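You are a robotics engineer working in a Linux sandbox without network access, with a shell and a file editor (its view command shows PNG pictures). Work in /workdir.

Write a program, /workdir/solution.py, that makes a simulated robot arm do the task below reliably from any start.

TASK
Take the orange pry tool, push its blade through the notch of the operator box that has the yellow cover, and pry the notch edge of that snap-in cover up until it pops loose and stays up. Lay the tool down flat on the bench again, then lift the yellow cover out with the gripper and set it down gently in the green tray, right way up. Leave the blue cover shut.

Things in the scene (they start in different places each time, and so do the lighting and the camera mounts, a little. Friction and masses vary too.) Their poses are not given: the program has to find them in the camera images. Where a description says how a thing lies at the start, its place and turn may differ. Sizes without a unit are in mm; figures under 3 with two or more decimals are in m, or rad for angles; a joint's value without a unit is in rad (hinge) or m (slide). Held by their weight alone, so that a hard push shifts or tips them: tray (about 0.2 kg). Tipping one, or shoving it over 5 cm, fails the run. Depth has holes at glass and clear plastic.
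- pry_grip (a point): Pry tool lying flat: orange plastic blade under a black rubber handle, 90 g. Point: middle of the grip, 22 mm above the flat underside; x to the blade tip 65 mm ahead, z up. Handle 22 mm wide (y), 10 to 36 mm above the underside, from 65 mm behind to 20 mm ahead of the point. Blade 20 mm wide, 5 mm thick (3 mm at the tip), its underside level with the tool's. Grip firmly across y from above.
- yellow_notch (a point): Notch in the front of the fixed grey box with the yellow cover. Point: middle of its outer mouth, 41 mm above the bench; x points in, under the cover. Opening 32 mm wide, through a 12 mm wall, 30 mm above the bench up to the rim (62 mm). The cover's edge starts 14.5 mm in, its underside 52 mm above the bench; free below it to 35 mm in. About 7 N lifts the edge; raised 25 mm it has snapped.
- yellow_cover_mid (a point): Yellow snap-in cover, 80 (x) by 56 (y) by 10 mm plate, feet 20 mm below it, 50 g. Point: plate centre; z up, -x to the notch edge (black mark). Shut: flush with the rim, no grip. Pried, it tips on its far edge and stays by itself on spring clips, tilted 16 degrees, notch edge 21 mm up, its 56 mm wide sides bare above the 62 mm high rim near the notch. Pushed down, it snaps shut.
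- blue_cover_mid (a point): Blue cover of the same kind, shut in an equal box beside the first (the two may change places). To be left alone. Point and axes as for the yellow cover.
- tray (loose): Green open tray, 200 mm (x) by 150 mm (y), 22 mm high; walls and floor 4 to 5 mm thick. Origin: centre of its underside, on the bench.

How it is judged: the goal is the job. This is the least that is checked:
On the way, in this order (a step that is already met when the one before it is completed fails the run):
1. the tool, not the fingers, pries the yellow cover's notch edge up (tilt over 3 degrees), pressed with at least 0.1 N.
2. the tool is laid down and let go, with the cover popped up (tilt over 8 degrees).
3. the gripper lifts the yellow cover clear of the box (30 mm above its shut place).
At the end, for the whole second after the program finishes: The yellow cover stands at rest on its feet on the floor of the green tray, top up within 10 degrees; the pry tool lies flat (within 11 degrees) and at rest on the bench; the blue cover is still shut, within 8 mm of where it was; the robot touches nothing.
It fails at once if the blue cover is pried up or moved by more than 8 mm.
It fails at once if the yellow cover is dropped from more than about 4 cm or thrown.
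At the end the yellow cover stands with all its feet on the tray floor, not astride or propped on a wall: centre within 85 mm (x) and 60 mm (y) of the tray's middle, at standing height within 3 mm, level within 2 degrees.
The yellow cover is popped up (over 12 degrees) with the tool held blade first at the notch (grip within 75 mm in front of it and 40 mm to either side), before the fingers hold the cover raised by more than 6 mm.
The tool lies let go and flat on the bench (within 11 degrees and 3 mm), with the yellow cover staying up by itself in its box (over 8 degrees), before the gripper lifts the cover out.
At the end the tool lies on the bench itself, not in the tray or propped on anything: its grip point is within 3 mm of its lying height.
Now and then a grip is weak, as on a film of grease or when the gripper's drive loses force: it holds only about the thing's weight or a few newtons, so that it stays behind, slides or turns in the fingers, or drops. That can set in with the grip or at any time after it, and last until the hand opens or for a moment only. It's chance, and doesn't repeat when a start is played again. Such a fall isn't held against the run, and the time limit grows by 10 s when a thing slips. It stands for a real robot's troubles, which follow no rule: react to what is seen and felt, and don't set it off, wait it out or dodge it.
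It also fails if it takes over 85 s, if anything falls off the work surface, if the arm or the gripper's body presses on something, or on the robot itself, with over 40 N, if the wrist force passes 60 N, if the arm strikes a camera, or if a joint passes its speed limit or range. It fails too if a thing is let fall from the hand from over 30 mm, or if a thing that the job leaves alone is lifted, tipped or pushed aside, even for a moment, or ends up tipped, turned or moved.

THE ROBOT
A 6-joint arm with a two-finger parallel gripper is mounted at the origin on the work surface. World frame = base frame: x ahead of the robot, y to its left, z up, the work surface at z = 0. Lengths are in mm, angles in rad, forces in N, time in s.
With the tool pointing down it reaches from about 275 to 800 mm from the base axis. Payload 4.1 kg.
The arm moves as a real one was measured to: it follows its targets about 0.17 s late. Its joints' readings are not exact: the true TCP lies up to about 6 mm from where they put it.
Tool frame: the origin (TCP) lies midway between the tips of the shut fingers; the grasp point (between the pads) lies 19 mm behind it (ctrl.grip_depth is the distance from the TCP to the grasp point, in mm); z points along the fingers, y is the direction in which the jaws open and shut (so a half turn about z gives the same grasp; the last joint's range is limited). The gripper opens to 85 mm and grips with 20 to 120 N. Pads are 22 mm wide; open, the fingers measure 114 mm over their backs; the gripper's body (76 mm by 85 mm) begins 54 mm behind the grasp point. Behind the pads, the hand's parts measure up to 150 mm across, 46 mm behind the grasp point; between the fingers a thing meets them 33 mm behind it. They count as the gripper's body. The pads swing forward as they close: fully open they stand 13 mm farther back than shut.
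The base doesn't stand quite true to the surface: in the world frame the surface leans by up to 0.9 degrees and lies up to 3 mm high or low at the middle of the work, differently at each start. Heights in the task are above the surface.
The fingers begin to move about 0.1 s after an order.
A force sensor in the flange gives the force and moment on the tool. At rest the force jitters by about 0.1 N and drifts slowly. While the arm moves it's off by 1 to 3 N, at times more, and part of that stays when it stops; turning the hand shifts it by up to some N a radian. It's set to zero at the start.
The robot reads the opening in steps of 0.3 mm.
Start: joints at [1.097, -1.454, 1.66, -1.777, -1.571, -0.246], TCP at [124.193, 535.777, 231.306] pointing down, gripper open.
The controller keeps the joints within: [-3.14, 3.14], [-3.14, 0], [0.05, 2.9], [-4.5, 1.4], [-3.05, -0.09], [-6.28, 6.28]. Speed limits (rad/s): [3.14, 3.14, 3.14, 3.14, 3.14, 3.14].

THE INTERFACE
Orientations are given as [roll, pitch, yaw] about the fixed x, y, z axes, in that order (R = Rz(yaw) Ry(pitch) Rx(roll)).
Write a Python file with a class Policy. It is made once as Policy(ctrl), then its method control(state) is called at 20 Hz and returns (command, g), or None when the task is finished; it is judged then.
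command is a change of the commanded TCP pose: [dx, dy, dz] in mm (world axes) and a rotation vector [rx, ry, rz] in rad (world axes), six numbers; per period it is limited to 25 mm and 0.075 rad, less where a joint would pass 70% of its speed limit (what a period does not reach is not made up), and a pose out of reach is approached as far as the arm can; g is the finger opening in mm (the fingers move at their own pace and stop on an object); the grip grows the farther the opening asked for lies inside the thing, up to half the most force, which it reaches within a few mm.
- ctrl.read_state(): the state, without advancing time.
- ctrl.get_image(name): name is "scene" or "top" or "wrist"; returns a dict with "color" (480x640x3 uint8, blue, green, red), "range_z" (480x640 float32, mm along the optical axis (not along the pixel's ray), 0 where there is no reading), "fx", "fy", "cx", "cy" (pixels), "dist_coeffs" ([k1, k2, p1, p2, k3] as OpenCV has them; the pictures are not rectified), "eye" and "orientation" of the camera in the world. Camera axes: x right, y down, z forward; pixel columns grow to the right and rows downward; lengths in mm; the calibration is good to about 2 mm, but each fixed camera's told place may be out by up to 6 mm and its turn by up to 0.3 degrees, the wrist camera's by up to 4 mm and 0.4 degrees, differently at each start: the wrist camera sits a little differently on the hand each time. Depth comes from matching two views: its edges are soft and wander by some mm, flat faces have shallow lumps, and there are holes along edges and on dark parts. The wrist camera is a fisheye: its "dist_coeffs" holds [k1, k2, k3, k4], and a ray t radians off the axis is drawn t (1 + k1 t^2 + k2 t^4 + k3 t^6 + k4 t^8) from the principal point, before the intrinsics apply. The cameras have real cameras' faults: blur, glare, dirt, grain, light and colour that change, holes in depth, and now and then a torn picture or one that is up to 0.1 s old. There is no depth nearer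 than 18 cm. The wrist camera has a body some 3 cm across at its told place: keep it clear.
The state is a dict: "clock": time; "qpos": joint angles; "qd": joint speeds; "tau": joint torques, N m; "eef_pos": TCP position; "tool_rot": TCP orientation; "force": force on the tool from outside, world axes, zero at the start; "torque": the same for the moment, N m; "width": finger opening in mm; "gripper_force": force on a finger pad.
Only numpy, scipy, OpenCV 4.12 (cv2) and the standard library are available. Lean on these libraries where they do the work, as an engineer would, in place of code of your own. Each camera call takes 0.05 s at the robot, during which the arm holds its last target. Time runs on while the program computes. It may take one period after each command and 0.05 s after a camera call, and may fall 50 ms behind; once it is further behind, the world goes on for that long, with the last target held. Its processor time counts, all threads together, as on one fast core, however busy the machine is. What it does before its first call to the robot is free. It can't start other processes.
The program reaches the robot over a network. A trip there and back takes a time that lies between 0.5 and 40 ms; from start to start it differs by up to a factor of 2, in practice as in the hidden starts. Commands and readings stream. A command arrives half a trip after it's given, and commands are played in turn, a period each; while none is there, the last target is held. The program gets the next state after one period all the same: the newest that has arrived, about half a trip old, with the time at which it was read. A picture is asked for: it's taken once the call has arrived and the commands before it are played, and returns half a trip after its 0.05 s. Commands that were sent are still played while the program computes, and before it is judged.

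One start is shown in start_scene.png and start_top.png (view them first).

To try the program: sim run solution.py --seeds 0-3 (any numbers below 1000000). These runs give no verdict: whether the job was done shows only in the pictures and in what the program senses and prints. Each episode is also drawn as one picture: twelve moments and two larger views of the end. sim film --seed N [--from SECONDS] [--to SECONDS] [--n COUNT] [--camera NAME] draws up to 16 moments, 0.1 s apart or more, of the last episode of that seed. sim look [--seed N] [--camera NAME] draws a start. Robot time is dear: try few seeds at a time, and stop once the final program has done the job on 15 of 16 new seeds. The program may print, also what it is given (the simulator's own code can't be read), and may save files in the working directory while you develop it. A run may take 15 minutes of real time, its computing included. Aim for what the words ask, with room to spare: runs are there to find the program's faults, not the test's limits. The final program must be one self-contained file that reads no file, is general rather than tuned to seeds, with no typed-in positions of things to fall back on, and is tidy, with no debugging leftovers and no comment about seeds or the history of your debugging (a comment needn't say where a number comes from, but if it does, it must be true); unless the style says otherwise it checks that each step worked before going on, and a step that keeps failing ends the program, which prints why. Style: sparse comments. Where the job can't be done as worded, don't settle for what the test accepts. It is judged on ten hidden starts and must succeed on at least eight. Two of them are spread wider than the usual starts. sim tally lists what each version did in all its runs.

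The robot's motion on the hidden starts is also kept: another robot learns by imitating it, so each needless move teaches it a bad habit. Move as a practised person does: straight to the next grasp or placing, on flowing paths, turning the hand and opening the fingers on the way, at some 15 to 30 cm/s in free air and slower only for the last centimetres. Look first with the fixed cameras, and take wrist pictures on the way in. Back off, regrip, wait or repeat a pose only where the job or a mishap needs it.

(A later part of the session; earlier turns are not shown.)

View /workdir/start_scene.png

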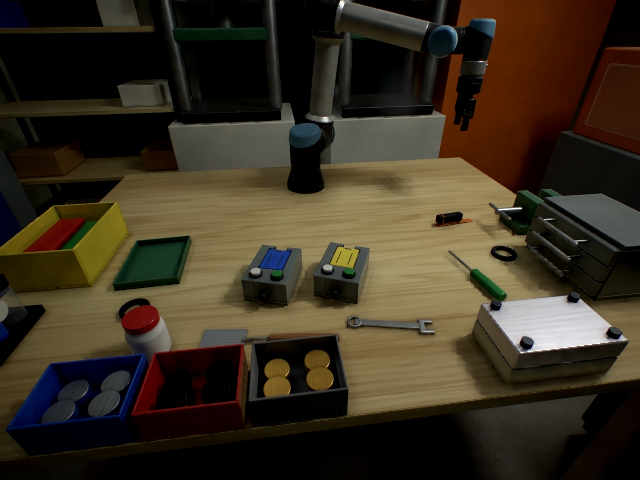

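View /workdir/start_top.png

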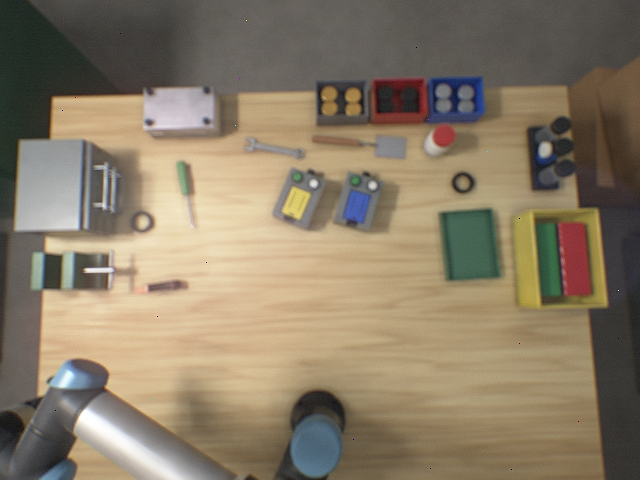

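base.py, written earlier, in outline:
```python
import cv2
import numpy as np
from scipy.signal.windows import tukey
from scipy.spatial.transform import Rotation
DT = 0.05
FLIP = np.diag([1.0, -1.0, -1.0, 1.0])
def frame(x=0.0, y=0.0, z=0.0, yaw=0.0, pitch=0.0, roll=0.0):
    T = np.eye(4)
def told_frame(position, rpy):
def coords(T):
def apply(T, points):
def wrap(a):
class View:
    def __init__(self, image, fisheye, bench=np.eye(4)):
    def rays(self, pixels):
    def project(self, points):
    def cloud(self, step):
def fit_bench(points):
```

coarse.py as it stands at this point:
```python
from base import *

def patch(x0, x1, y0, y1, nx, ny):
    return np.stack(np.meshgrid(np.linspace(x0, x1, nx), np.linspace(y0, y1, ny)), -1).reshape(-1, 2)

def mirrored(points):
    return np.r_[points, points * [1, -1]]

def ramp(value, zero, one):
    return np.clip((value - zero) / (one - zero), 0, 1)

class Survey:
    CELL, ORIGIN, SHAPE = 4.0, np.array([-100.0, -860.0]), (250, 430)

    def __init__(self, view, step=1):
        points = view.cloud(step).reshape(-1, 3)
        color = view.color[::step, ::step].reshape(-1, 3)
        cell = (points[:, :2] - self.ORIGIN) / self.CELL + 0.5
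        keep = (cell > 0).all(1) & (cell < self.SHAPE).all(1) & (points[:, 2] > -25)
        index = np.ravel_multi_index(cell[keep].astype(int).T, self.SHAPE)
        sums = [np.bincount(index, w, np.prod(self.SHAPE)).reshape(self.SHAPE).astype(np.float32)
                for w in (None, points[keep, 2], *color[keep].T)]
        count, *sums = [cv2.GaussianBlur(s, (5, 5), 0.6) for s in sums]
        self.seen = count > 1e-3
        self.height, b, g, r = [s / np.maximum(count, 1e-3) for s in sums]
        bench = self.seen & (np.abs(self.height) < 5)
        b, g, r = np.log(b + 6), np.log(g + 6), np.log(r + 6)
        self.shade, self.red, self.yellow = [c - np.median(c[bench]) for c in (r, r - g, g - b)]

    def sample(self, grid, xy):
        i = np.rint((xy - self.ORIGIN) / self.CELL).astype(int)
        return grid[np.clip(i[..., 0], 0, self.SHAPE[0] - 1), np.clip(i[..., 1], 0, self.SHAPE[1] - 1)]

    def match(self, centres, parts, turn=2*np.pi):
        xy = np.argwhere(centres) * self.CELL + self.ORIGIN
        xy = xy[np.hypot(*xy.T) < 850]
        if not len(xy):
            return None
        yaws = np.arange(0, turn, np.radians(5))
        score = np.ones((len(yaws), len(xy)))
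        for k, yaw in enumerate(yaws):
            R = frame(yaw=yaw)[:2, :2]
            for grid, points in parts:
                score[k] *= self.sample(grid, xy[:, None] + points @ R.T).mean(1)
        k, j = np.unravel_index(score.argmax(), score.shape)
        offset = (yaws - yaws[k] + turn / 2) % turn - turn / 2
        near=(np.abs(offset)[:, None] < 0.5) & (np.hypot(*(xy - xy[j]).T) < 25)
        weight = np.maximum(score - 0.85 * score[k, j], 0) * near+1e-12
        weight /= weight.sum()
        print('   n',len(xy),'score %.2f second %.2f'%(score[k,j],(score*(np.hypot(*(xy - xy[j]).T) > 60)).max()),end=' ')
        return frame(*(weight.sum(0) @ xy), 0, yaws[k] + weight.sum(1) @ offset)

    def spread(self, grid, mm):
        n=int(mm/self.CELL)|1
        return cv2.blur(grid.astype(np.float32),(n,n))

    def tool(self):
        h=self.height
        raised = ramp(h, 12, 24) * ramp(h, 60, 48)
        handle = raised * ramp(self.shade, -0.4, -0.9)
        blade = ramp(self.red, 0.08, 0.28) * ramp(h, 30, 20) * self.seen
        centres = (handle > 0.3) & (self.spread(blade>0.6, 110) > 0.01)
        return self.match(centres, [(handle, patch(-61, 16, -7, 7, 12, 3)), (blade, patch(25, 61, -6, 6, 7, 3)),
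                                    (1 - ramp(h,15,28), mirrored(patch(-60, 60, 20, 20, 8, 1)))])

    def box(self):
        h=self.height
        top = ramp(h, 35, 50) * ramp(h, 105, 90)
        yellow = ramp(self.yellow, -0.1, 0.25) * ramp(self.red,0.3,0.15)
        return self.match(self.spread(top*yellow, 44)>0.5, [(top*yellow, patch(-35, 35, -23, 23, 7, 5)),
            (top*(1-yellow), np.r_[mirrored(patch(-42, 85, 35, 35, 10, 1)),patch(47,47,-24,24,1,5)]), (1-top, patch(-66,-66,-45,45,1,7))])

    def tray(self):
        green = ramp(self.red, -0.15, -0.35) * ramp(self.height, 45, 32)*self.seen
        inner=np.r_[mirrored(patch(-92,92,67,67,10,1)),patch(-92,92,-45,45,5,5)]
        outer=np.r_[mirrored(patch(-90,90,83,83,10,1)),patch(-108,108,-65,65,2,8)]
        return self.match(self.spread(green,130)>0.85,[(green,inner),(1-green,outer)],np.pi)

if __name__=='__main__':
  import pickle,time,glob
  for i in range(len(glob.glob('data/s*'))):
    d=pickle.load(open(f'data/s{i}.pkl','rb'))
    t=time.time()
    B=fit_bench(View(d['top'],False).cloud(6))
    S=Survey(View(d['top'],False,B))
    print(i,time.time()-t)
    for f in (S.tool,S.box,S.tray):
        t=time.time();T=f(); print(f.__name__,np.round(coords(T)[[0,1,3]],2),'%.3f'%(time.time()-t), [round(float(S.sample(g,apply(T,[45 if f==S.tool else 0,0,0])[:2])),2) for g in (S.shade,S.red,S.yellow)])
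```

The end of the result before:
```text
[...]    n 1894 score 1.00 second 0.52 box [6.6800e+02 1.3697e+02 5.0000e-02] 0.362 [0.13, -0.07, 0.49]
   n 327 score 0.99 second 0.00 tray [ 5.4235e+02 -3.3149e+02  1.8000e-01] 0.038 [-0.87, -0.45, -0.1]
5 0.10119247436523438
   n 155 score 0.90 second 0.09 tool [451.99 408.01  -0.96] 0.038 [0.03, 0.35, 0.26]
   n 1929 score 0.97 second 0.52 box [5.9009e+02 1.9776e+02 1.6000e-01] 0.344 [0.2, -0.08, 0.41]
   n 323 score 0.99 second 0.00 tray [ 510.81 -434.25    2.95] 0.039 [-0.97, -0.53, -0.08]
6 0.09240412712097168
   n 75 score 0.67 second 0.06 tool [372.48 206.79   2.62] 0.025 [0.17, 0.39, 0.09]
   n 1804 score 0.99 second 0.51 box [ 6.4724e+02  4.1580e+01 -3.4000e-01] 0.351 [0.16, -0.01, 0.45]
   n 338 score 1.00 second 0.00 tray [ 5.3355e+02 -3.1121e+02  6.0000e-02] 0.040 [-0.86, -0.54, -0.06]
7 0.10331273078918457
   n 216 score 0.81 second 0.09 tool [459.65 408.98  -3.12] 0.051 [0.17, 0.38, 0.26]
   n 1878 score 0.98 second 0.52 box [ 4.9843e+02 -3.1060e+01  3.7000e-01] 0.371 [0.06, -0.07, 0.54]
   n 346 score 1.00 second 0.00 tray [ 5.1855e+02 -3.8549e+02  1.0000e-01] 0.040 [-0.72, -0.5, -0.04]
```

```bash
cd /workdir; sed -i 's/self.match(self.spread(top\*yellow, 44)>0.5,/self.match((self.spread(top*yellow, 44)>0.6)\&(self.spread(top,70)>0.9),/' coarse.py
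cat > exp_body.py <<'E'
import pickle
class Policy:
    def __init__(s, ctrl):
        s.ctrl=ctrl; s.job=s.run(); s.log=[]; s.pics=[]; s.tag=''
    def control(s, st):
        s.st=st
        s.log.append(dict(st,tag=s.tag))
        try: next(s.job)
        except StopIteration:
            import os
            pickle.dump((s.log,s.pics,s.bench),open('/workdir/logs/e%d.pkl'%len(os.listdir('/workdir/logs')),'wb')); return None
        new=s.cmd+(s.plan[0] if len(s.plan) else 0); s.plan=s.plan[1:]
        A,B=s.bench@frame(*s.cmd),s.bench@frame(*new); s.cmd=new
        s.log[-1]['cmd']=new; s.log[-1]['pose']=s.here()
        return np.r_[B[:3,3]-A[:3,3],Rotation.from_matrix(B[:3,:3]@A[:3,:3].T).as_rotvec()], s.g
    def here(s): return coords(inv(s.bench)@told_frame(s.st['eef_pos'],s.st['tool_rot'])@FLIP)
    def goal(s): return s.cmd+s.plan.sum(0)
    def go(s,T,v=250,ramp=0.3):
        d=coords(T)-s.goal(); d[3]=wrap(d[3])
        t=max(np.linalg.norm(d[:3])/v,np.linalg.norm(d[3:])/1.2,ramp)
        n=int(np.ceil((t+ramp)/DT)); w=tukey(n+2,min(1,2*ramp/(t+ramp)))[1:-1]; w/=w.sum()
        s.plan=np.outer(w,d)
    def done(s,extra=0,lim=25):
        f0=s.st['force']
        while len(s.plan):
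            if np.linalg.norm(s.st['force']-f0)>lim: print('guard',s.tag,s.st['force']-f0,s.here()); s.plan=s.plan[:0]; break
            yield
        for _ in range(extra): yield
    def pic(s,tag):
        im=s.ctrl.get_image('wrist'); s.pics.append((tag,im,s.ctrl.read_state())); s.tag=tag
        return View(im,True,s.bench)
    def wsurvey(s,tag):
        v=s.pic(tag); P=v.cloud(6).reshape(-1,3); P=P[np.hypot(*(P[:,:2]-v.pose[:2,3]).T)<200]; z=np.median(P[abs(P[:,2])<15,2]); print(tag,'bench z',z)
        v.pose[2,3]-=z
        return Survey(v,2),z
    def run(s):
        im=s.ctrl.get_image('top'); s.pics.append(('top',im,s.st))
        s.bench=fit_bench(View(im,False).cloud(6)); S=Survey(View(im,False,s.bench))
        tool,box,tray=S.tool(),S.box(),S.tray()
        s.cmd=s.here(); s.plan=np.zeros((0,6)); s.g=55
        s.go(tool@frame(z=110)); yield from s.done(6)
        W,z=s.wsurvey('tool110'); t2=W.tool(); print(coords(tool),coords(t2)); tool=t2; tool[2,3]=z
        s.go(tool@frame(z=60)); yield from s.done(6); s.pic('tool60')
        s.go(tool@frame(z=8),100); yield from s.done(6); s.pic('tool8')
        s.g=0
        yield from s.done(16); s.pic('gripped')
        s.go(tool@frame(z=100)); yield from s.done(6); s.pic('lifted')
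        s.go(box@frame(-54.5-65-40,0,110)); yield from s.done(6)
        W,z=s.wsurvey('box110'); b2=W.box(); print(coords(box),coords(b2)); box=b2; box[2,3]=z
        s.go(box@frame(-54.5-65-15,0,8+39)); yield from s.done(6); s.pic('pre')
        s.go(box@frame(-54.5-65+26,0,8+39),40); yield from s.done(6,10); s.pic('in')
        s.go(box@frame(-54.5-65+26,0,8+47+22),20); yield from s.done(6,20); s.pic('up')
        s.go(box@frame(-54.5-65+26,0,8+47+12),40); yield from s.done(2,20)
        s.go(box@frame(-54.5-65-30,0,8+47+12),80); yield from s.done(6,20); s.pic('out')
        s.go(box@frame(-54.5-65-30,0,20),80); yield from s.done(6,20);s.tag='lay'
        s.go(box@frame(-54.5-65-30,0,0),15); yield from s.done(6,5); s.pic('laid')
        s.g=50; yield from s.done(12)
        s.go(box@frame(-54.5-65-30,0,120)); yield from s.done(6); s.g=80; s.pic('above')
        s.go(box@frame(-25,0,120)); yield from s.done(6); s.pic('cover120')
        s.go(box@frame(-25,0,67-4),60); yield from s.done(6,8); s.pic('cover')
        s.g=0; yield from s.done(16); s.pic('covergrip')
        s.go(box@frame(-25,0,130),40); yield from s.done(6,35); s.pic('coverup')
        s.go(tray@frame(0,0,z)@frame(0,0,130,0 if tray[0,0]>0 else np.pi,-0.28)); yield from s.done(6); s.pic('tray')
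        s.go(tray@frame(0,0,z)@frame(0,0,40,0 if tray[0,0]>0 else np.pi,-0.28)); yield from s.done(6,8); s.tag='set'
        s.go(tray@frame(0,0,z)@frame(0,0,10,0 if tray[0,0]>0 else np.pi,-0.28),15); yield from s.done(6,4); s.pic('set')
        s.g=80; yield from s.done(12)
        s.go(tray@frame(0,0,z)@frame(0,0,130,0 if tray[0,0]>0 else np.pi,0)); yield from s.done(6); s.pic('end')
E
mkdir -p logs; (cat base.py; sed '/^from base/d; /^if __name__/,$d' coarse.py; cat exp_body.py) > exp.py; time sim run exp.py --seeds 1-1; ls pics
```

```text
seed 1: stopped at 9.47 s: the program stopped with an error, or used up its computing time (9.47 s, 0.22 s of it while the program computed)
  peaks (forces smoothed over 0.04 s; joint_speed as a share of its limit): {'wrist_N': 5.79, 'joint_speed': 0.34}
  printed:
    Traceback (most recent call last):
      File "/workdir/exp.py", line 149, in control
        try: next(s.job)
             ~~~~^^^^^^^
      File "/workdir/exp.py", line 190, in run
        W,z=s.wsurvey('box110'); b2=W.box(); print(coords(box),coords(b2)); box=b2; box[2,3]=z
                                                               ~~~~~~^^^^
      File "/workdir/exp.py", line 20, in coords
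        return np.r_[T[:3, 3], Rotation.from_matrix(T[:3, :3]).as_euler("ZYX")]
                     ~^^^^^^^
    TypeError: 'NoneType' object is not subscriptable
       n 180 score 0.85 second 0.09    n 740 score 1.00 second 0.52    n 327 score 0.99 second 0.00 tool110 bench z 0.43740210833405513
       n 299 score 0.99 second 0.27 [483.1142416  209.69705585   0.           1.99887235   0.
       0.        ] [489.84039454 197.06832051   0.           2.02939443   0.
       0.        ]
    box110 bench z 1.8543181028679214
seed 1 drawn, picture: /workdir/pics/film_9_1.png
1 run
film_9_1.png

real	0m28.168s
user	0m0.039s
sys	0m0.011s
```

View /workdir/pics/film_9_1.png

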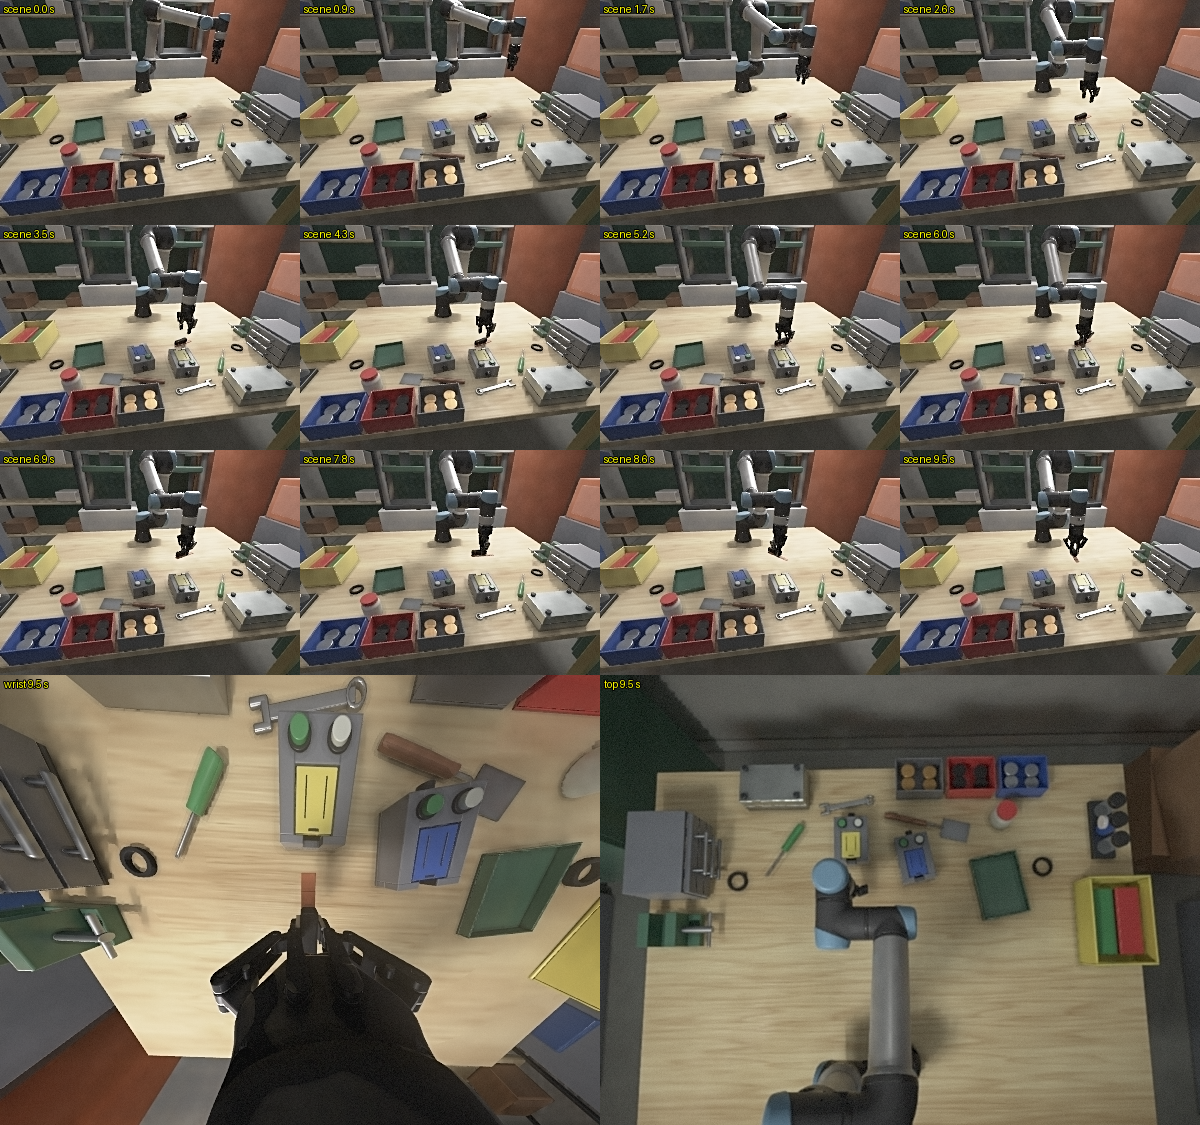

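```bash
cd /workdir; sed -i 's/box@frame(-54.5-65-40,0,110)/box@frame(-54.5-65-40,0,160)/; s/except StopIteration:/except Exception as e:\n            print(repr(e))/' exp_body.py; (cat base.py; sed '/^from base/d; /^if __name__/,$d' coarse.py; cat exp_body.py) > exp.py; time sim run exp.py --seeds 1-1; ls pics
cat > sheet.py <<'E'
import pickle,sys,cv2,numpy as np
log,pics,*_=pickle.load(open(sys.argv[1],'rb'))
ims=[]
for p in pics:
    if len(sys.argv)>2 and p[0] not in sys.argv[2:]: continue
    im=p[1]['color'][60:420,130:530].copy(); cv2.putText(im,'%s %.1f'%(p[0],p[2]['clock']),(5,20),0,0.6,(255,255,0),2); ims.append(im)
while len(ims)%4: ims.append(ims[0]*0)
cv2.imwrite('v/a.png',np.vstack([np.hstack(ims[i:i+4]) for i in range(0,len(ims),4)]))
E
python3 sheet.py logs/e0.pkl
```

View /workdir/v/a.png

```text
seed 1: ran (35.89 s, 0.27 s of it while the program computed)
  peaks (forces smoothed over 0.04 s; joint_speed as a share of its limit): {'wrist_N': 40.43, 'joint_speed': 0.34}
  printed:
       n 180 score 0.85 second 0.09    n 740 score 1.00 second 0.52    n 327 score 0.99 second 0.00 tool110 bench z 0.43453653837219974
       n 314 score 0.99 second 0.30 [483.1142416  209.69705585   0.           1.99887235   0.
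       0.        ] [489.67926722 197.0515133    0.           2.01835931   0.
       0.        ]
    box110 bench z 2.144596611808822
       n 162 score 0.98 second 0.00 [6.68004537e+02 1.36971830e+02 0.00000000e+00 4.91735079e-02
     0.00000000e+00 0.00000000e+00] [6.72521217e+02 1.30384530e+02 0.00000000e+00 3.31806564e-02
     0.00000000e+00 0.00000000e+00]
    guard lay [-2.88920025 -2.12960202  8.59803864] [ 5.23261785e+02  1.25431820e+02  9.31698262e+00  3.32197182e-02
     -5.78230078e-04 -4.68076305e-05]
    guard set [-2.17325668  0.7500617   5.91601339] [ 5.42496019e+02 -3.31639513e+02  2.25149965e+01  1.78619976e-01
     -2.80510509e-01 -6.15485113e-04]
    StopIteration()
seed 1 drawn, picture: /workdir/pics/film_10_1.png
1 run
film_10_1.png
film_9_1.png

real	1m35.125s
user	0m0.044s
sys	0m0.007s
```

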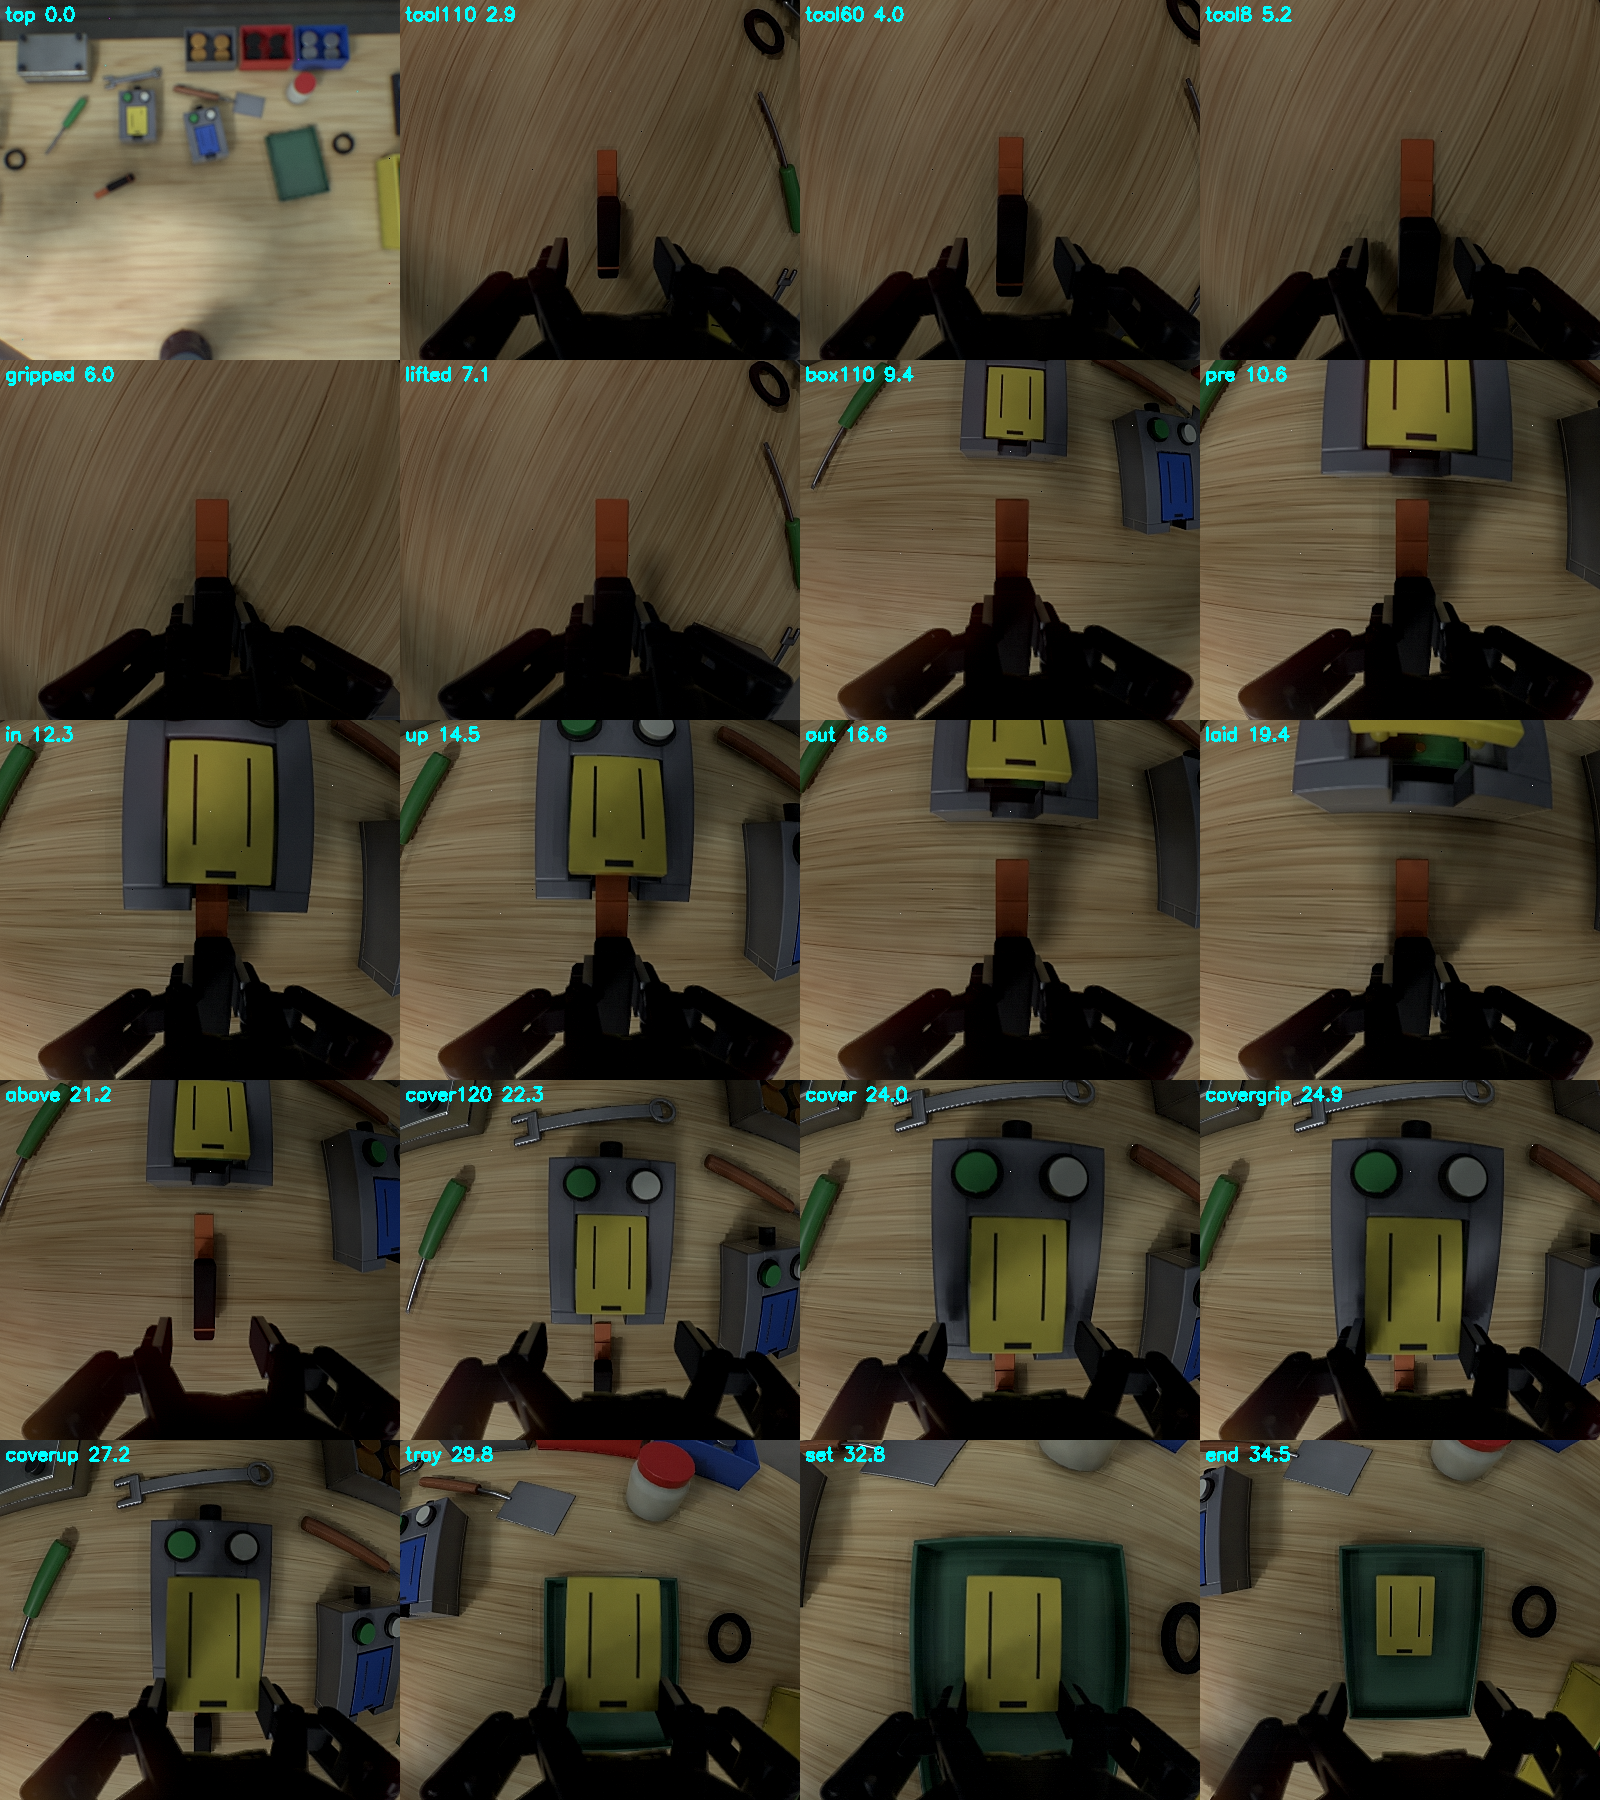

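```bash
cd /workdir; python3 -c "import matplotlib; print(matplotlib.__version__)"; cat > dump.py <<'E'
import pickle,sys,numpy as np
np.set_printoptions(precision=1,suppress=True,linewidth=200)
log,*_=pickle.load(open(sys.argv[1],'rb'))
a,b=float(sys.argv[2]),float(sys.argv[3]); st=int(sys.argv[4]) if len(sys.argv)>4 else 1
for l in log[::st]:
    if a<=l['clock']<=b and 'cmd' in l: print('%.2f'%l['clock'],l['tag'],l['cmd'][:3],l['pose'][:3],'F',l['force'],'M',np.round(l['torque']*100,0),'w %.1f gf %.0f'%(l['width'],l['gripper_force']))
E
python3 dump.py logs/e0.pkl 5 7.2 2; echo; python3 dump.py logs/e0.pkl 11 15.5 2;  echo; python3 dump.py logs/e0.pkl 18.5 20.2; echo; python3 dump.py logs/e0.pkl 23.8 27 2; echo;  python3 dump.py logs/e0.pkl 32 33.6
```

```text
5.01 tool60 [489.7 197.1   8.4] [489.6 197.    9. ] F [2.1 3.  0.1] M [ 0. -4. -4.] w 54.9 gf 0
5.11 tool60 [489.7 197.1   8.4] [489.7 197.    8.6] F [2.5 3.  0.6] M [ 0. -3. -5.] w 54.9 gf 0
5.28 tool8 [489.7 197.1   8.4] [489.7 197.1   8.5] F [2.7 3.5 1. ] M [ 2. -4. -6.] w 54.9 gf 0
5.38 tool8 [489.7 197.1   8.4] [489.7 197.1   8.4] F [2.4 3.3 0.4] M [ 2. -4. -6.] w 43.1 gf 0
5.47 tool8 [489.7 197.1   8.4] [489.7 197.1   8.4] F [2.2 3.5 0.5] M [ 1. -5. -5.] w 28.1 gf 0
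5.58 tool8 [489.7 197.1   8.4] [489.9 197.1   8.7] F [2.3 3.6 3.9] M [10.  0. -6.] w 20.9 gf 59
5.67 tool8 [489.7 197.1   8.4] [489.9 197.1   8.7] F [2.5 3.8 3.9] M [ 8. -0. -5.] w 20.9 gf 59
5.78 tool8 [489.7 197.1   8.4] [489.9 197.1   8.7] F [2.  3.9 3.9] M [ 7. -1. -3.] w 20.9 gf 59
5.88 tool8 [489.7 197.1   8.4] [489.9 197.1   8.7] F [2.2 3.4 3.7] M [ 7. -2. -5.] w 20.9 gf 59
5.97 tool8 [489.7 197.1   9. ] [489.9 197.1   8.7] F [2.2 3.7 3.8] M [ 9. -2. -5.] w 20.9 gf 59
6.14 gripped [489.7 197.1  15.9] [489.9 197.1   8.7] F [2.8 3.7 0.9] M [  7. -21.  -5.] w 20.9 gf 59
6.24 gripped [489.7 197.1  32.5] [489.5 197.   10.1] F [ 2.   3.7 -1.3] M [ 3. -3. -3.] w 20.9 gf 59
6.34 gripped [489.7 197.1  54.4] [489.4 197.   17.4] F [ 1.4  3.1 -3.3] M [-0. -3. -5.] w 20.9 gf 59
6.44 gripped [489.7 197.1  76.4] [489.6 197.   32.2] F [ 3.   3.8 -1.9] M [ 1. -4. -6.] w 20.9 gf 59
6.54 gripped [489.7 197.1  93. ] [489.9 197.1  51.8] F [ 2.3  4.5 -1.9] M [ 1. -4. -6.] w 20.9 gf 59
6.64 gripped [489.7 197.1  99.8] [490.1 197.1  72. ] F [ 2.2  3.5 -0.7] M [ 1. -4. -4.] w 20.9 gf 59
6.74 gripped [489.7 197.1 100.4] [490.2 197.1  87.8] F [2.4 2.5 0.2] M [ 1. -5. -6.] w 20.9 gf 59
6.84 gripped [489.7 197.1 100.4] [490.  197.1  96.1] F [ 2.1  4.2 -1.8] M [-0. -4. -4.] w 20.9 gf 59
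6.94 gripped [489.7 197.1 100.4] [489.8 197.1  99.1] F [ 3.   3.9 -1.2] M [ 2. -5. -6.] w 20.9 gf 59
7.04 gripped [489.7 196.9 100.5] [489.7 197.1 100. ] F [ 3.2  3.4 -1.4] M [ 1. -4. -6.] w 20.9 gf 59

11.04 pre [552.  126.4  49.1] [544.1 126.1  49.1] F [-6.7  0.5 -1.1] M [-1. -0. -1.] w 20.9 gf 59
11.14 pre [555.7 126.5  49.1] [547.6 126.2  49.1] F [-6.5  0.3 -1.6] M [-2.  0. -4.] w 20.9 gf 59
11.24 pre [559.5 126.6  49.1] [551.3 126.4  49.1] F [-7.   0.3 -1.3] M [-2. -0. -4.] w 20.9 gf 59
11.34 pre [563.3 126.8  49.1] [555.1 126.5  49.1] F [-6.7  1.1 -0.8] M [-1. -2. -1.] w 20.9 gf 59
11.44 pre [567.1 126.9  49.1] [558.9 126.6  49.1] F [-6.7 -0.5 -1.2] M [-2. -2. -3.] w 20.9 gf 59
11.54 pre [570.9 127.   49.1] [562.7 126.7  49.1] F [-7.   0.5 -1. ] M [-1.  0. -1.] w 20.9 gf 59
11.64 pre [574.6 127.1  49.1] [566.4 126.9  49.1] F [-6.6 -0.  -1. ] M [-3.  1. -3.] w 20.9 gf 59
11.74 pre [577.7 127.2  49.1] [570.2 127.   49.1] F [-6.   0.4 -1.2] M [-2. -1. -1.] w 20.9 gf 59
11.84 pre [579.  127.3  49.1] [573.9 127.1  49.1] F [-6.8 -0.9 -0.3] M [-1. -2. -4.] w 20.9 gf 59
11.94 pre [579.1 127.3  49.1] [576.7 127.2  49.1] F [-6.2 -0.2 -0.8] M [-2. -5. -3.] w 20.9 gf 59
12.04 pre [579.1 127.3  49.1] [578.2 127.2  49. ] F [-5.8 -0.2 -0.8] M [-0. -3. -3.] w 20.9 gf 59
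12.14 pre [579.1 127.3  49.1] [578.8 127.3  49. ] F [-6.6  0.  -0.9] M [-1. -1. -3.] w 20.9 gf 59
12.24 pre [579.1 127.3  49.2] [578.9 127.3  49. ] F [-6.4 -0.  -0.5] M [-1. -2. -4.] w 20.9 gf 59
12.41 in [579.1 127.3  49.9] [579.  127.3  49.1] F [-6.7 -0.  -0.5] M [-1. -2. -3.] w 20.9 gf 59
12.51 in [579.1 127.3  51.4] [579.  127.3  49.2] F [-6.5  0.2 -0.3] M [-3. -2. -3.] w 20.9 gf 59
12.61 in [579.1 127.3  53.3] [579.  127.3  49.9] F [-6.6  0.8 -0.3] M [-2. -1. -2.] w 20.9 gf 59
12.71 in [579.1 127.3  55.1] [579.  127.3  51.2] F [-6.6  0.4 -0.1] M [-1.  0. -2.] w 20.9 gf 59
12.81 in [579.1 127.3  57. ] [579.  127.3  52.9] F [-6.9  0.8 -1.3] M [-0. -0. -2.] w 20.9 gf 59
12.91 in [579.1 127.3  58.9] [579.  127.3  54.8] F [-5.8  0.5 -1.6] M [-1.  0. -2.] w 20.9 gf 59
13.01 in [579.1 127.3  60.8] [579.  127.3  56.7] F [-6.3 -0.7 -0.8] M [-3. -2. -2.] w 20.9 gf 59
13.11 in [579.1 127.3  62.7] [579.  127.3  58.6] F [-6.3  0.7 -1.1] M [-2.  0. -1.] w 20.9 gf 59
13.21 in [579.1 127.3  64.6] [579.  127.3  60.4] F [-5.8  0.2 -3.3] M [ -6. -12.  -4.] w 20.9 gf 59
13.31 in [579.1 127.3  66.5] [578.6 127.2  61.7] F [ -3.1   0.8 -11.1] M [ -7. -28.  -2.] w 20.9 gf 59
13.41 in [579.1 127.3  68.4] [578.4 127.2  63.3] F [ -5.1  -0.  -10.5] M [-6. 19. -1.] w 20.9 gf 59
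13.51 in [579.1 127.3  70.3] [578.4 127.3  65.3] F [-5.9  0.9 -7.4] M [-4. 33. -1.] w 20.9 gf 59
13.61 in [579.1 127.3  72.2] [578.6 127.3  67.4] F [-5.9  0.3 -6.3] M [-3. 24. -1.] w 20.9 gf 59
13.71 in [579.1 127.3  74.1] [578.8 127.3  69.5] F [-5.9  0.9 -4.3] M [-1.  6. -1.] w 20.9 gf 60
13.81 in [579.1 127.3  76. ] [578.9 127.3  71.6] F [-5.4  0.5 -3. ] M [-2.  2. -1.] w 20.9 gf 60
13.91 in [579.1 127.3  77.8] [579.  127.3  73.6] F [-6.4  0.5 -2. ] M [-1.  2. -3.] w 20.9 gf 60
14.01 in [579.1 127.3  78.9] [579.  127.3  75.6] F [-5.9  0.4 -1.5] M [-1.  0. -2.] w 20.9 gf 60
14.11 in [579.1 127.3  79.1] [579.  127.3  77.3] F [-6.2  0.3 -1. ] M [-4. -0. -1.] w 20.9 gf 60
14.21 in [579.1 127.3  79.1] [579.  127.3  78.4] F [-5.9  0.8 -1. ] M [-2. -1. -0.] w 20.9 gf 60
14.31 in [579.1 127.3  79.1] [579.  127.3  78.8] F [-6.1  0.8 -1.3] M [-1. -0. -1.] w 20.9 gf 60
14.41 in [579.1 127.3  79.1] [579.  127.3  79. ] F [-6.6  0.8 -1.8] M [-2.  2. -2.] w 20.9 gf 60
14.57 up [579.1 127.3  78.7] [579.  127.3  79. ] F [-6.4  0.8 -1.7] M [-0.  0. -3.] w 20.9 gf 60
14.68 up [579.1 127.3  77. ] [579.  127.3  78.9] F [-6.4  0.7 -1.9] M [-1.  1. -2.] w 20.9 gf 60
14.78 up [579.1 127.3  74.1] [579.  127.3  78.4] F [-6.2  0.6 -1.4] M [-3. -2. -1.] w 20.9 gf 60
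14.88 up [579.1 127.3  71.3] [579.1 127.3  76.8] F [-6.2  0.9 -0.9] M [-1. -1. -1.] w 20.9 gf 60
14.97 up [579.1 127.3  69.6] [579.  127.3  74.3] F [-6.1  0.2 -0.5] M [-3. -2. -2.] w 20.9 gf 60
15.07 up [579.1 127.3  69.1] [579.  127.3  71.8] F [-5.9  0.2 -0.8] M [-2. -2. -2.] w 20.9 gf 60
15.18 up [579.1 127.3  69.1] [579.  127.3  70.1] F [-6.3 -0.1 -0.6] M [-2. -1. -3.] w 20.9 gf 60
15.28 up [578.1 127.3  69.1] [579.  127.3  69.4] F [-6.6  0.6 -1.4] M [ 0. -1. -2.] w 20.9 gf 60
15.38 up [574.1 127.1  69.1] [578.8 127.3  69.1] F [-6. -0. -1.] M [-1. -4. -3.] w 20.9 gf 60
15.47 up [567.4 126.9  69.1] [577.4 127.2  69. ] F [-5.8 -0.2 -0.7] M [-2. -5. -1.] w 20.9 gf 60

18.54 lay [523.1 125.4  13.2] [523.  125.4  16.3] F [-6.6  0.5 -0.3] M [-2. -2. -2.] w 20.9 gf 60
18.59 lay [523.1 125.4  12.5] [523.  125.4  15.5] F [-6.4  0.6 -0.9] M [-2. -0. -3.] w 20.9 gf 60
18.64 lay [523.1 125.4  11.8] [523.  125.4  14.8] F [-5.9  0.2 -0.2] M [-3. -3. -2.] w 20.9 gf 60
18.69 lay [523.1 125.4  11.1] [523.  125.4  14.1] F [-5.6  0.2 -0.6] M [-2. -3. -4.] w 20.9 gf 60
18.74 lay [523.1 125.4  10.3] [523.  125.4  13.4] F [-6.  -0.1 -0.8] M [-1. -0. -3.] w 20.9 gf 60
18.79 lay [523.1 125.4   9.6] [523.  125.4  12.7] F [-6.1  0.2 -1. ] M [-2. -1. -1.] w 20.9 gf 60
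18.84 lay [523.1 125.4   8.9] [523.  125.4  11.9] F [-6.2  0.3 -0.6] M [-1. -3. -2.] w 20.9 gf 60
18.89 lay [523.1 125.4   8.2] [523.  125.4  11.2] F [-6.3 -0.2 -0.4] M [-2. -2. -2.] w 20.9 gf 60
18.94 lay [523.1 125.4   7.5] [523.  125.4  10.5] F [-6.  -0.6 -0.5] M [-2. -1. -3.] w 20.9 gf 60
18.99 lay [523.1 125.4   6.7] [523.1 125.4   9.8] F [-7.2 -0.3  3.3] M [-5. 13. -4.] w 20.9 gf 61
19.04 lay [523.1 125.4   6.7] [523.3 125.4   9.3] F [-9.2 -0.6  8. ] M [-4. 35. -3.] w 20.9 gf 61
19.09 lay [523.1 125.4   6.7] [523.5 125.4   8.9] F [-14.   -0.7  20.8] M [-15. 152.  -4.] w 20.9 gf 63
19.14 lay [523.1 125.4   6.7] [523.8 125.5   8.9] F [-17.3  -0.7  30. ] M [-18. 246.  -3.] w 20.9 gf 64
19.19 lay [523.1 125.4   6.7] [524.  125.5   8.8] F [-19.2  -0.4  34.1] M [-24. 294.  -3.] w 20.9 gf 65
19.24 lay [523.1 125.4   6.7] [524.1 125.5   8.8] F [-19.8  -0.4  36.2] M [-25. 316.  -3.] w 20.9 gf 65
19.29 lay [523.1 125.4   6.7] [524.1 125.5   8.8] F [-19.9  -0.6  36.8] M [-26. 327.  -2.] w 20.9 gf 65
19.34 lay [523.1 125.4   6.7] [524.2 125.5   8.8] F [-20.3  -0.5  37.3] M [-26. 332.  -0.] w 20.9 gf 65
19.46 laid [523.1 125.4   6.7] [524.2 125.5   8.8] F [-20.3  -0.7  38. ] M [-28. 343.  -1.] w 20.9 gf 65
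19.51 laid [523.1 125.4   6.7] [524.2 125.5   8.8] F [-20.4  -0.8  38.2] M [-27. 345.  -1.] w 20.9 gf 65
19.56 laid [523.1 125.4   6.7] [523.8 125.5   8. ] F [-5.9  0.  -0. ] M [-2. -2. -1.] w 25.6 gf 0
19.61 laid [523.1 125.4   6.7] [523.2 125.5   7.2] F [-6.5  0.3  0.3] M [-1.  3. -2.] w 32.8 gf 0
19.66 laid [523.1 125.4   6.7] [523.1 125.4   6.9] F [-6.7  0.4  0.7] M [-2.  1. -2.] w 40.2 gf 0
19.71 laid [523.1 125.4   6.7] [523.1 125.4   6.8] F [-6.7  0.3  0.6] M [-1.  1. -2.] w 47.7 gf 0
19.76 laid [523.1 125.4   6.7] [523.1 125.4   6.8] F [-6.6  0.4  0.3] M [-1.  1. -5.] w 49.9 gf 0
19.81 laid [523.1 125.4   6.7] [523.1 125.4   6.7] F [-6.7 -0.   0.5] M [-1.  1. -3.] w 49.9 gf 0
19.86 laid [523.1 125.4   6.7] [523.1 125.4   6.7] F [-6.5  0.3  0.5] M [-3.  1. -3.] w 49.9 gf 0
19.91 laid [523.1 125.4   6.7] [523.1 125.4   6.7] F [-6.6  0.   0.2] M [-1. -1. -2.] w 49.9 gf 0
19.96 laid [523.1 125.4   6.7] [523.1 125.4   6.7] F [-6.8  0.3  0.5] M [-3. -0. -3.] w 49.9 gf 0
20.01 laid [523.1 125.4   7.3] [523.1 125.4   6.7] F [-6.6  0.5  0.3] M [-2. -1. -2.] w 49.9 gf 0
20.06 laid [523.1 125.4   9.6] [523.1 125.4   6.7] F [-6.9  0.5  0.5] M [-2.  1. -3.] w 49.9 gf 0
20.11 laid [523.1 125.4  14.3] [523.1 125.4   6.8] F [-6.5  0.4  0.2] M [-1. -1. -1.] w 49.9 gf 0
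20.16 laid [523.1 125.4  21.6] [523.  125.4   7.2] F [-6.5  0.8 -0. ] M [-2.  0. -1.] w 49.9 gf 0

23.84 cover120 [647.5 129.6  65.1] [647.5 129.6  65.5] F [-5.7 -0.2  0.4] M [-2. -0. -4.] w 79.9 gf 0
23.94 cover120 [647.5 129.6  65.1] [647.5 129.6  65.2] F [-5.3  0.3  0. ] M [-2. -0. -2.] w 79.9 gf 0
24.11 cover [647.5 129.6  65.1] [647.5 129.6  65.2] F [-5.9  0.4 -0. ] M [-0.  0. -1.] w 79.9 gf 0
24.21 cover [647.5 129.6  65.1] [647.5 129.6  65.1] F [-6.   0.2  0.1] M [-1.  0. -1.] w 68.6 gf 0
24.31 cover [647.5 129.6  65.1] [647.6 129.   65.3] F [-13.4  -6.2  11. ] M [-157.  183.  -24.] w 54.3 gf 62
24.41 cover [647.5 129.6  65.1] [647.6 128.9  65.6] F [-11.2  -4.5   6.4] M [-144.  122.  -13.] w 54.3 gf 65
24.51 cover [647.5 129.6  65.1] [647.6 129.   65.5] F [-9.  -4.3  4.5] M [-140.   81.  -14.] w 54.3 gf 65
24.61 cover [647.5 129.6  65.1] [647.7 129.1  65.4] F [-5.7 -2.1  1. ] M [-80.  -1. -10.] w 55.8 gf 9
24.71 cover [647.5 129.6  65.1] [647.6 129.2  65.2] F [-6.4 -1.4  0.4] M [-60.   8. -11.] w 55.8 gf 7
24.81 cover [647.5 129.6  65.3] [647.6 129.2  65.2] F [-6.1 -1.4  0.9] M [-62.   8. -12.] w 55.8 gf 7
24.98 covergrip [647.5 129.6  66.6] [647.6 129.2  65.2] F [-6.3 -1.4  0.3] M [-61.   5. -13.] w 55.8 gf 7
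25.07 covergrip [647.5 129.6  69.8] [647.5 129.3  65.5] F [-5.5 -1.  -0.2] M [-51.  -5. -11.] w 55.8 gf 7
25.18 covergrip [647.5 129.6  73.6] [647.5 129.3  66.9] F [-5.2 -0.8  0.2] M [-47.  -7. -10.] w 55.8 gf 7
25.27 covergrip [647.5 129.6  77.5] [647.5 129.3  69.6] F [-5.7 -0.7 -0.4] M [-45.  -5. -10.] w 55.8 gf 7
25.38 covergrip [647.5 129.6  81.3] [647.5 129.3  73. ] F [-6.6 -0.9 -2.2] M [-51.   5. -11.] w 54.3 gf 67
25.48 covergrip [647.5 129.6  85.2] [647.5 129.3  76.8] F [-6.  -0.6 -1.4] M [-45.   3. -11.] w 54.3 gf 67
25.57 covergrip [647.5 129.6  89. ] [647.5 129.4  80.6] F [-6.2  0.8 -0.6] M [ 0.  2. -1.] w 54.3 gf 67
25.68 covergrip [647.5 129.6  92.9] [647.5 129.5  84.5] F [-5.6  0.6 -1.2] M [-2.  3. -2.] w 54.3 gf 67
25.77 covergrip [647.5 129.6  96.7] [647.5 129.5  88.3] F [-6.2  0.9 -0.6] M [-3.  3. -1.] w 54.3 gf 67
25.88 covergrip [647.5 129.6 100.6] [647.5 129.6  92.2] F [-5.8  1.2 -0.9] M [-1.  4. -2.] w 54.3 gf 67
25.98 covergrip [647.5 129.6 104.4] [647.5 129.6  96. ] F [-5.5  0.3 -1.4] M [-1.  2. -1.] w 54.3 gf 67
26.07 covergrip [647.5 129.6 108.3] [647.5 129.6  99.9] F [-5.8 -0.2 -1. ] M [-1.  4. -2.] w 54.3 gf 67
26.18 covergrip [647.5 129.6 112.1] [647.5 129.6 103.7] F [-6.2  1.1 -1.5] M [-1.  4. -1.] w 54.3 gf 67
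26.27 covergrip [647.5 129.6 116. ] [647.5 129.6 107.6] F [-5.3 -0.1 -0.9] M [-1.  3. -2.] w 54.3 gf 67
26.38 covergrip [647.5 129.6 119.8] [647.5 129.6 111.4] F [-6.4  0.5 -1.6] M [-0.  5. -3.] w 54.3 gf 67
26.48 covergrip [647.5 129.6 123.7] [647.5 129.6 115.3] F [-6.3  0.8 -1.4] M [-1.  3. -3.] w 54.3 gf 67
26.57 covergrip [647.5 129.6 127.5] [647.5 129.6 119.2] F [-6.3  0.2 -1.3] M [-1.  4. -2.] w 54.3 gf 67
26.68 covergrip [647.5 129.6 130.7] [647.5 129.6 123. ] F [-6.4 -0.1 -0.7] M [-0.  2. -2.] w 54.3 gf 67
26.77 covergrip [647.5 129.6 132. ] [647.5 129.6 126.7] F [-6.4 -0.  -0.3] M [-0.  1. -1.] w 54.3 gf 67
26.88 covergrip [647.5 129.6 132.1] [647.5 129.6 129.7] F [-6.4  0.7 -0.5] M [-1.  2. -3.] w 54.3 gf 67
26.98 covergrip [647.5 129.6 132.1] [647.5 129.6 131.3] F [-6.6  0.5 -1.4] M [-1.  5. -0.] w 54.3 gf 67

32.01 set [ 542.3 -331.5   25.7] [ 542.3 -331.5   28.8] F [-6.6  0.1 -1.3] M [-12.  51.   0.] w 54.3 gf 67
32.06 set [ 542.3 -331.5   24.9] [ 542.3 -331.5   28. ] F [-6.4 -0.  -1.2] M [-12.  50.   0.] w 54.3 gf 67
32.11 set [ 542.3 -331.5   24.2] [ 542.3 -331.5   27.3] F [-6.7 -0.3 -1.6] M [-12.  51.  -2.] w 54.3 gf 67
32.16 set [ 542.3 -331.5   23.5] [ 542.3 -331.5   26.6] F [-7.  -0.3 -1.6] M [-11.  49.  -2.] w 54.3 gf 67
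32.21 set [ 542.3 -331.5   22.7] [ 542.3 -331.5   25.8] F [-7.2 -0.4 -1.4] M [-12.  53.  -2.] w 54.3 gf 67
32.26 set [ 542.3 -331.5   22. ] [ 542.3 -331.5   25.1] F [-6.8 -0.6 -1.4] M [-12.  50.  -3.] w 54.3 gf 67
32.31 set [ 542.3 -331.5   21.3] [ 542.3 -331.5   24.4] F [-6.9 -0.2 -0.9] M [-11.  48.  -0.] w 54.3 gf 67
32.36 set [ 542.3 -331.5   20.5] [ 542.3 -331.5   23.7] F [-7.9  0.1  0.7] M [-8. 44. -1.] w 54.3 gf 67
32.41 set [ 542.3 -331.5   19.8] [ 542.4 -331.5   23.1] F [-7.8  0.8  2.4] M [-4. 33.  3.] w 54.3 gf 67
32.46 set [ 542.3 -331.5   19.8] [ 542.5 -331.6   22.5] F [-8.7  0.7  4.9] M [ 1. 23.  4.] w 54.3 gf 67
32.51 set [ 542.3 -331.5   19.8] [ 542.6 -331.7   22. ] F [-9.2  0.5  6.9] M [ 7. 13.  5.] w 54.3 gf 68
32.56 set [ 542.3 -331.5   19.8] [ 542.7 -331.8   21.5] F [-9.6  0.3  7.9] M [12.  5.  8.] w 54.3 gf 68
32.61 set [ 542.3 -331.5   19.8] [ 542.8 -331.9   21.2] F [-10.1   0.4   9.3] M [17. -1.  8.] w 54.3 gf 68
32.66 set [ 542.3 -331.5   19.8] [ 542.8 -331.9   21.1] F [-10.1   0.4  10.1] M [21. -5. 12.] w 54.3 gf 68
32.71 set [ 542.3 -331.5   19.8] [ 542.8 -332.    21. ] F [-11.    0.9  10.7] M [27.  5. 15.] w 54.3 gf 68
32.76 set [ 542.3 -331.5   19.8] [ 542.8 -332.    20.9] F [-11.    0.9  11. ] M [30.  5. 14.] w 54.3 gf 68
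32.88 set [ 542.3 -331.5   19.8] [ 542.8 -332.    20.9] F [-11.1   1.   11.2] M [29.  4. 14.] w 54.3 gf 68
32.92 set [ 542.3 -331.5   19.8] [ 542.8 -332.    20.9] F [-10.7   0.7  11.3] M [29.  5. 16.] w 54.3 gf 68
32.98 set [ 542.3 -331.5   19.8] [ 542.7 -331.8   20.6] F [-7.4 -0.3 -0. ] M [-12.  45.  -2.] w 59.0 gf 0
33.02 set [ 542.3 -331.5   19.8] [ 542.4 -331.6   20. ] F [-7.2 -0.3 -0.7] M [-11.  46.  -1.] w 66.1 gf 0
33.08 set [ 542.3 -331.5   19.8] [ 542.3 -331.5   19.9] F [-7.4 -0.4 -0.6] M [-10.  44.  -2.] w 73.0 gf 0
33.12 set [ 542.3 -331.5   19.8] [ 542.3 -331.5   19.8] F [-7.5 -0.5 -0.5] M [-11.  43.  -2.] w 79.2 gf 0
33.17 set [ 542.3 -331.5   19.8] [ 542.3 -331.5   19.8] F [-7.3 -0.7 -0.4] M [-12.  45.  -2.] w 79.9 gf 0
33.23 set [ 542.3 -331.5   19.8] [ 542.3 -331.5   19.8] F [-7.5 -0.7 -0.4] M [-11.  43.  -3.] w 79.9 gf 0
33.27 set [ 542.3 -331.5   19.8] [ 542.3 -331.5   19.8] F [-7.5 -0.6 -0.8] M [-10.  43.  -1.] w 79.9 gf 0
33.33 set [ 542.3 -331.5   19.8] [ 542.3 -331.5   19.8] F [-7.2 -0.5 -0.4] M [-10.  44.  -3.] w 79.9 gf 0
33.38 set [ 542.3 -331.5   19.8] [ 542.3 -331.5   19.8] F [-7.7 -0.7 -0.5] M [-9. 43. -4.] w 79.9 gf 0
33.42 set [ 542.3 -331.5   20.5] [ 542.3 -331.5   19.8] F [-7.4 -0.5 -0.4] M [-12.  43.  -4.] w 79.9 gf 0
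33.48 set [ 542.3 -331.5   23.1] [ 542.3 -331.5   19.8] F [-7.3 -1.  -0.6] M [-10.  45.  -3.] w 79.9 gf 0
33.52 set [ 542.3 -331.5   28.4] [ 542.3 -331.4   19.8] F [-7.7 -0.1 -0.6] M [-10.  44.  -2.] w 79.9 gf 0
33.58 set [ 542.3 -331.5   36.4] [ 542.3 -331.4   20.3] F [-7.5 -0.6 -1. ] M [-11.  48.  -1.] w 79.9 gf 0
Traceback (most recent call last):
  File "<string>", line 1, in <module>
    import matplotlib; print(matplotlib.__version__)
    ^^^^^^^^^^^^^^^^^
ModuleNotFoundError: No module named 'matplotlib'
```

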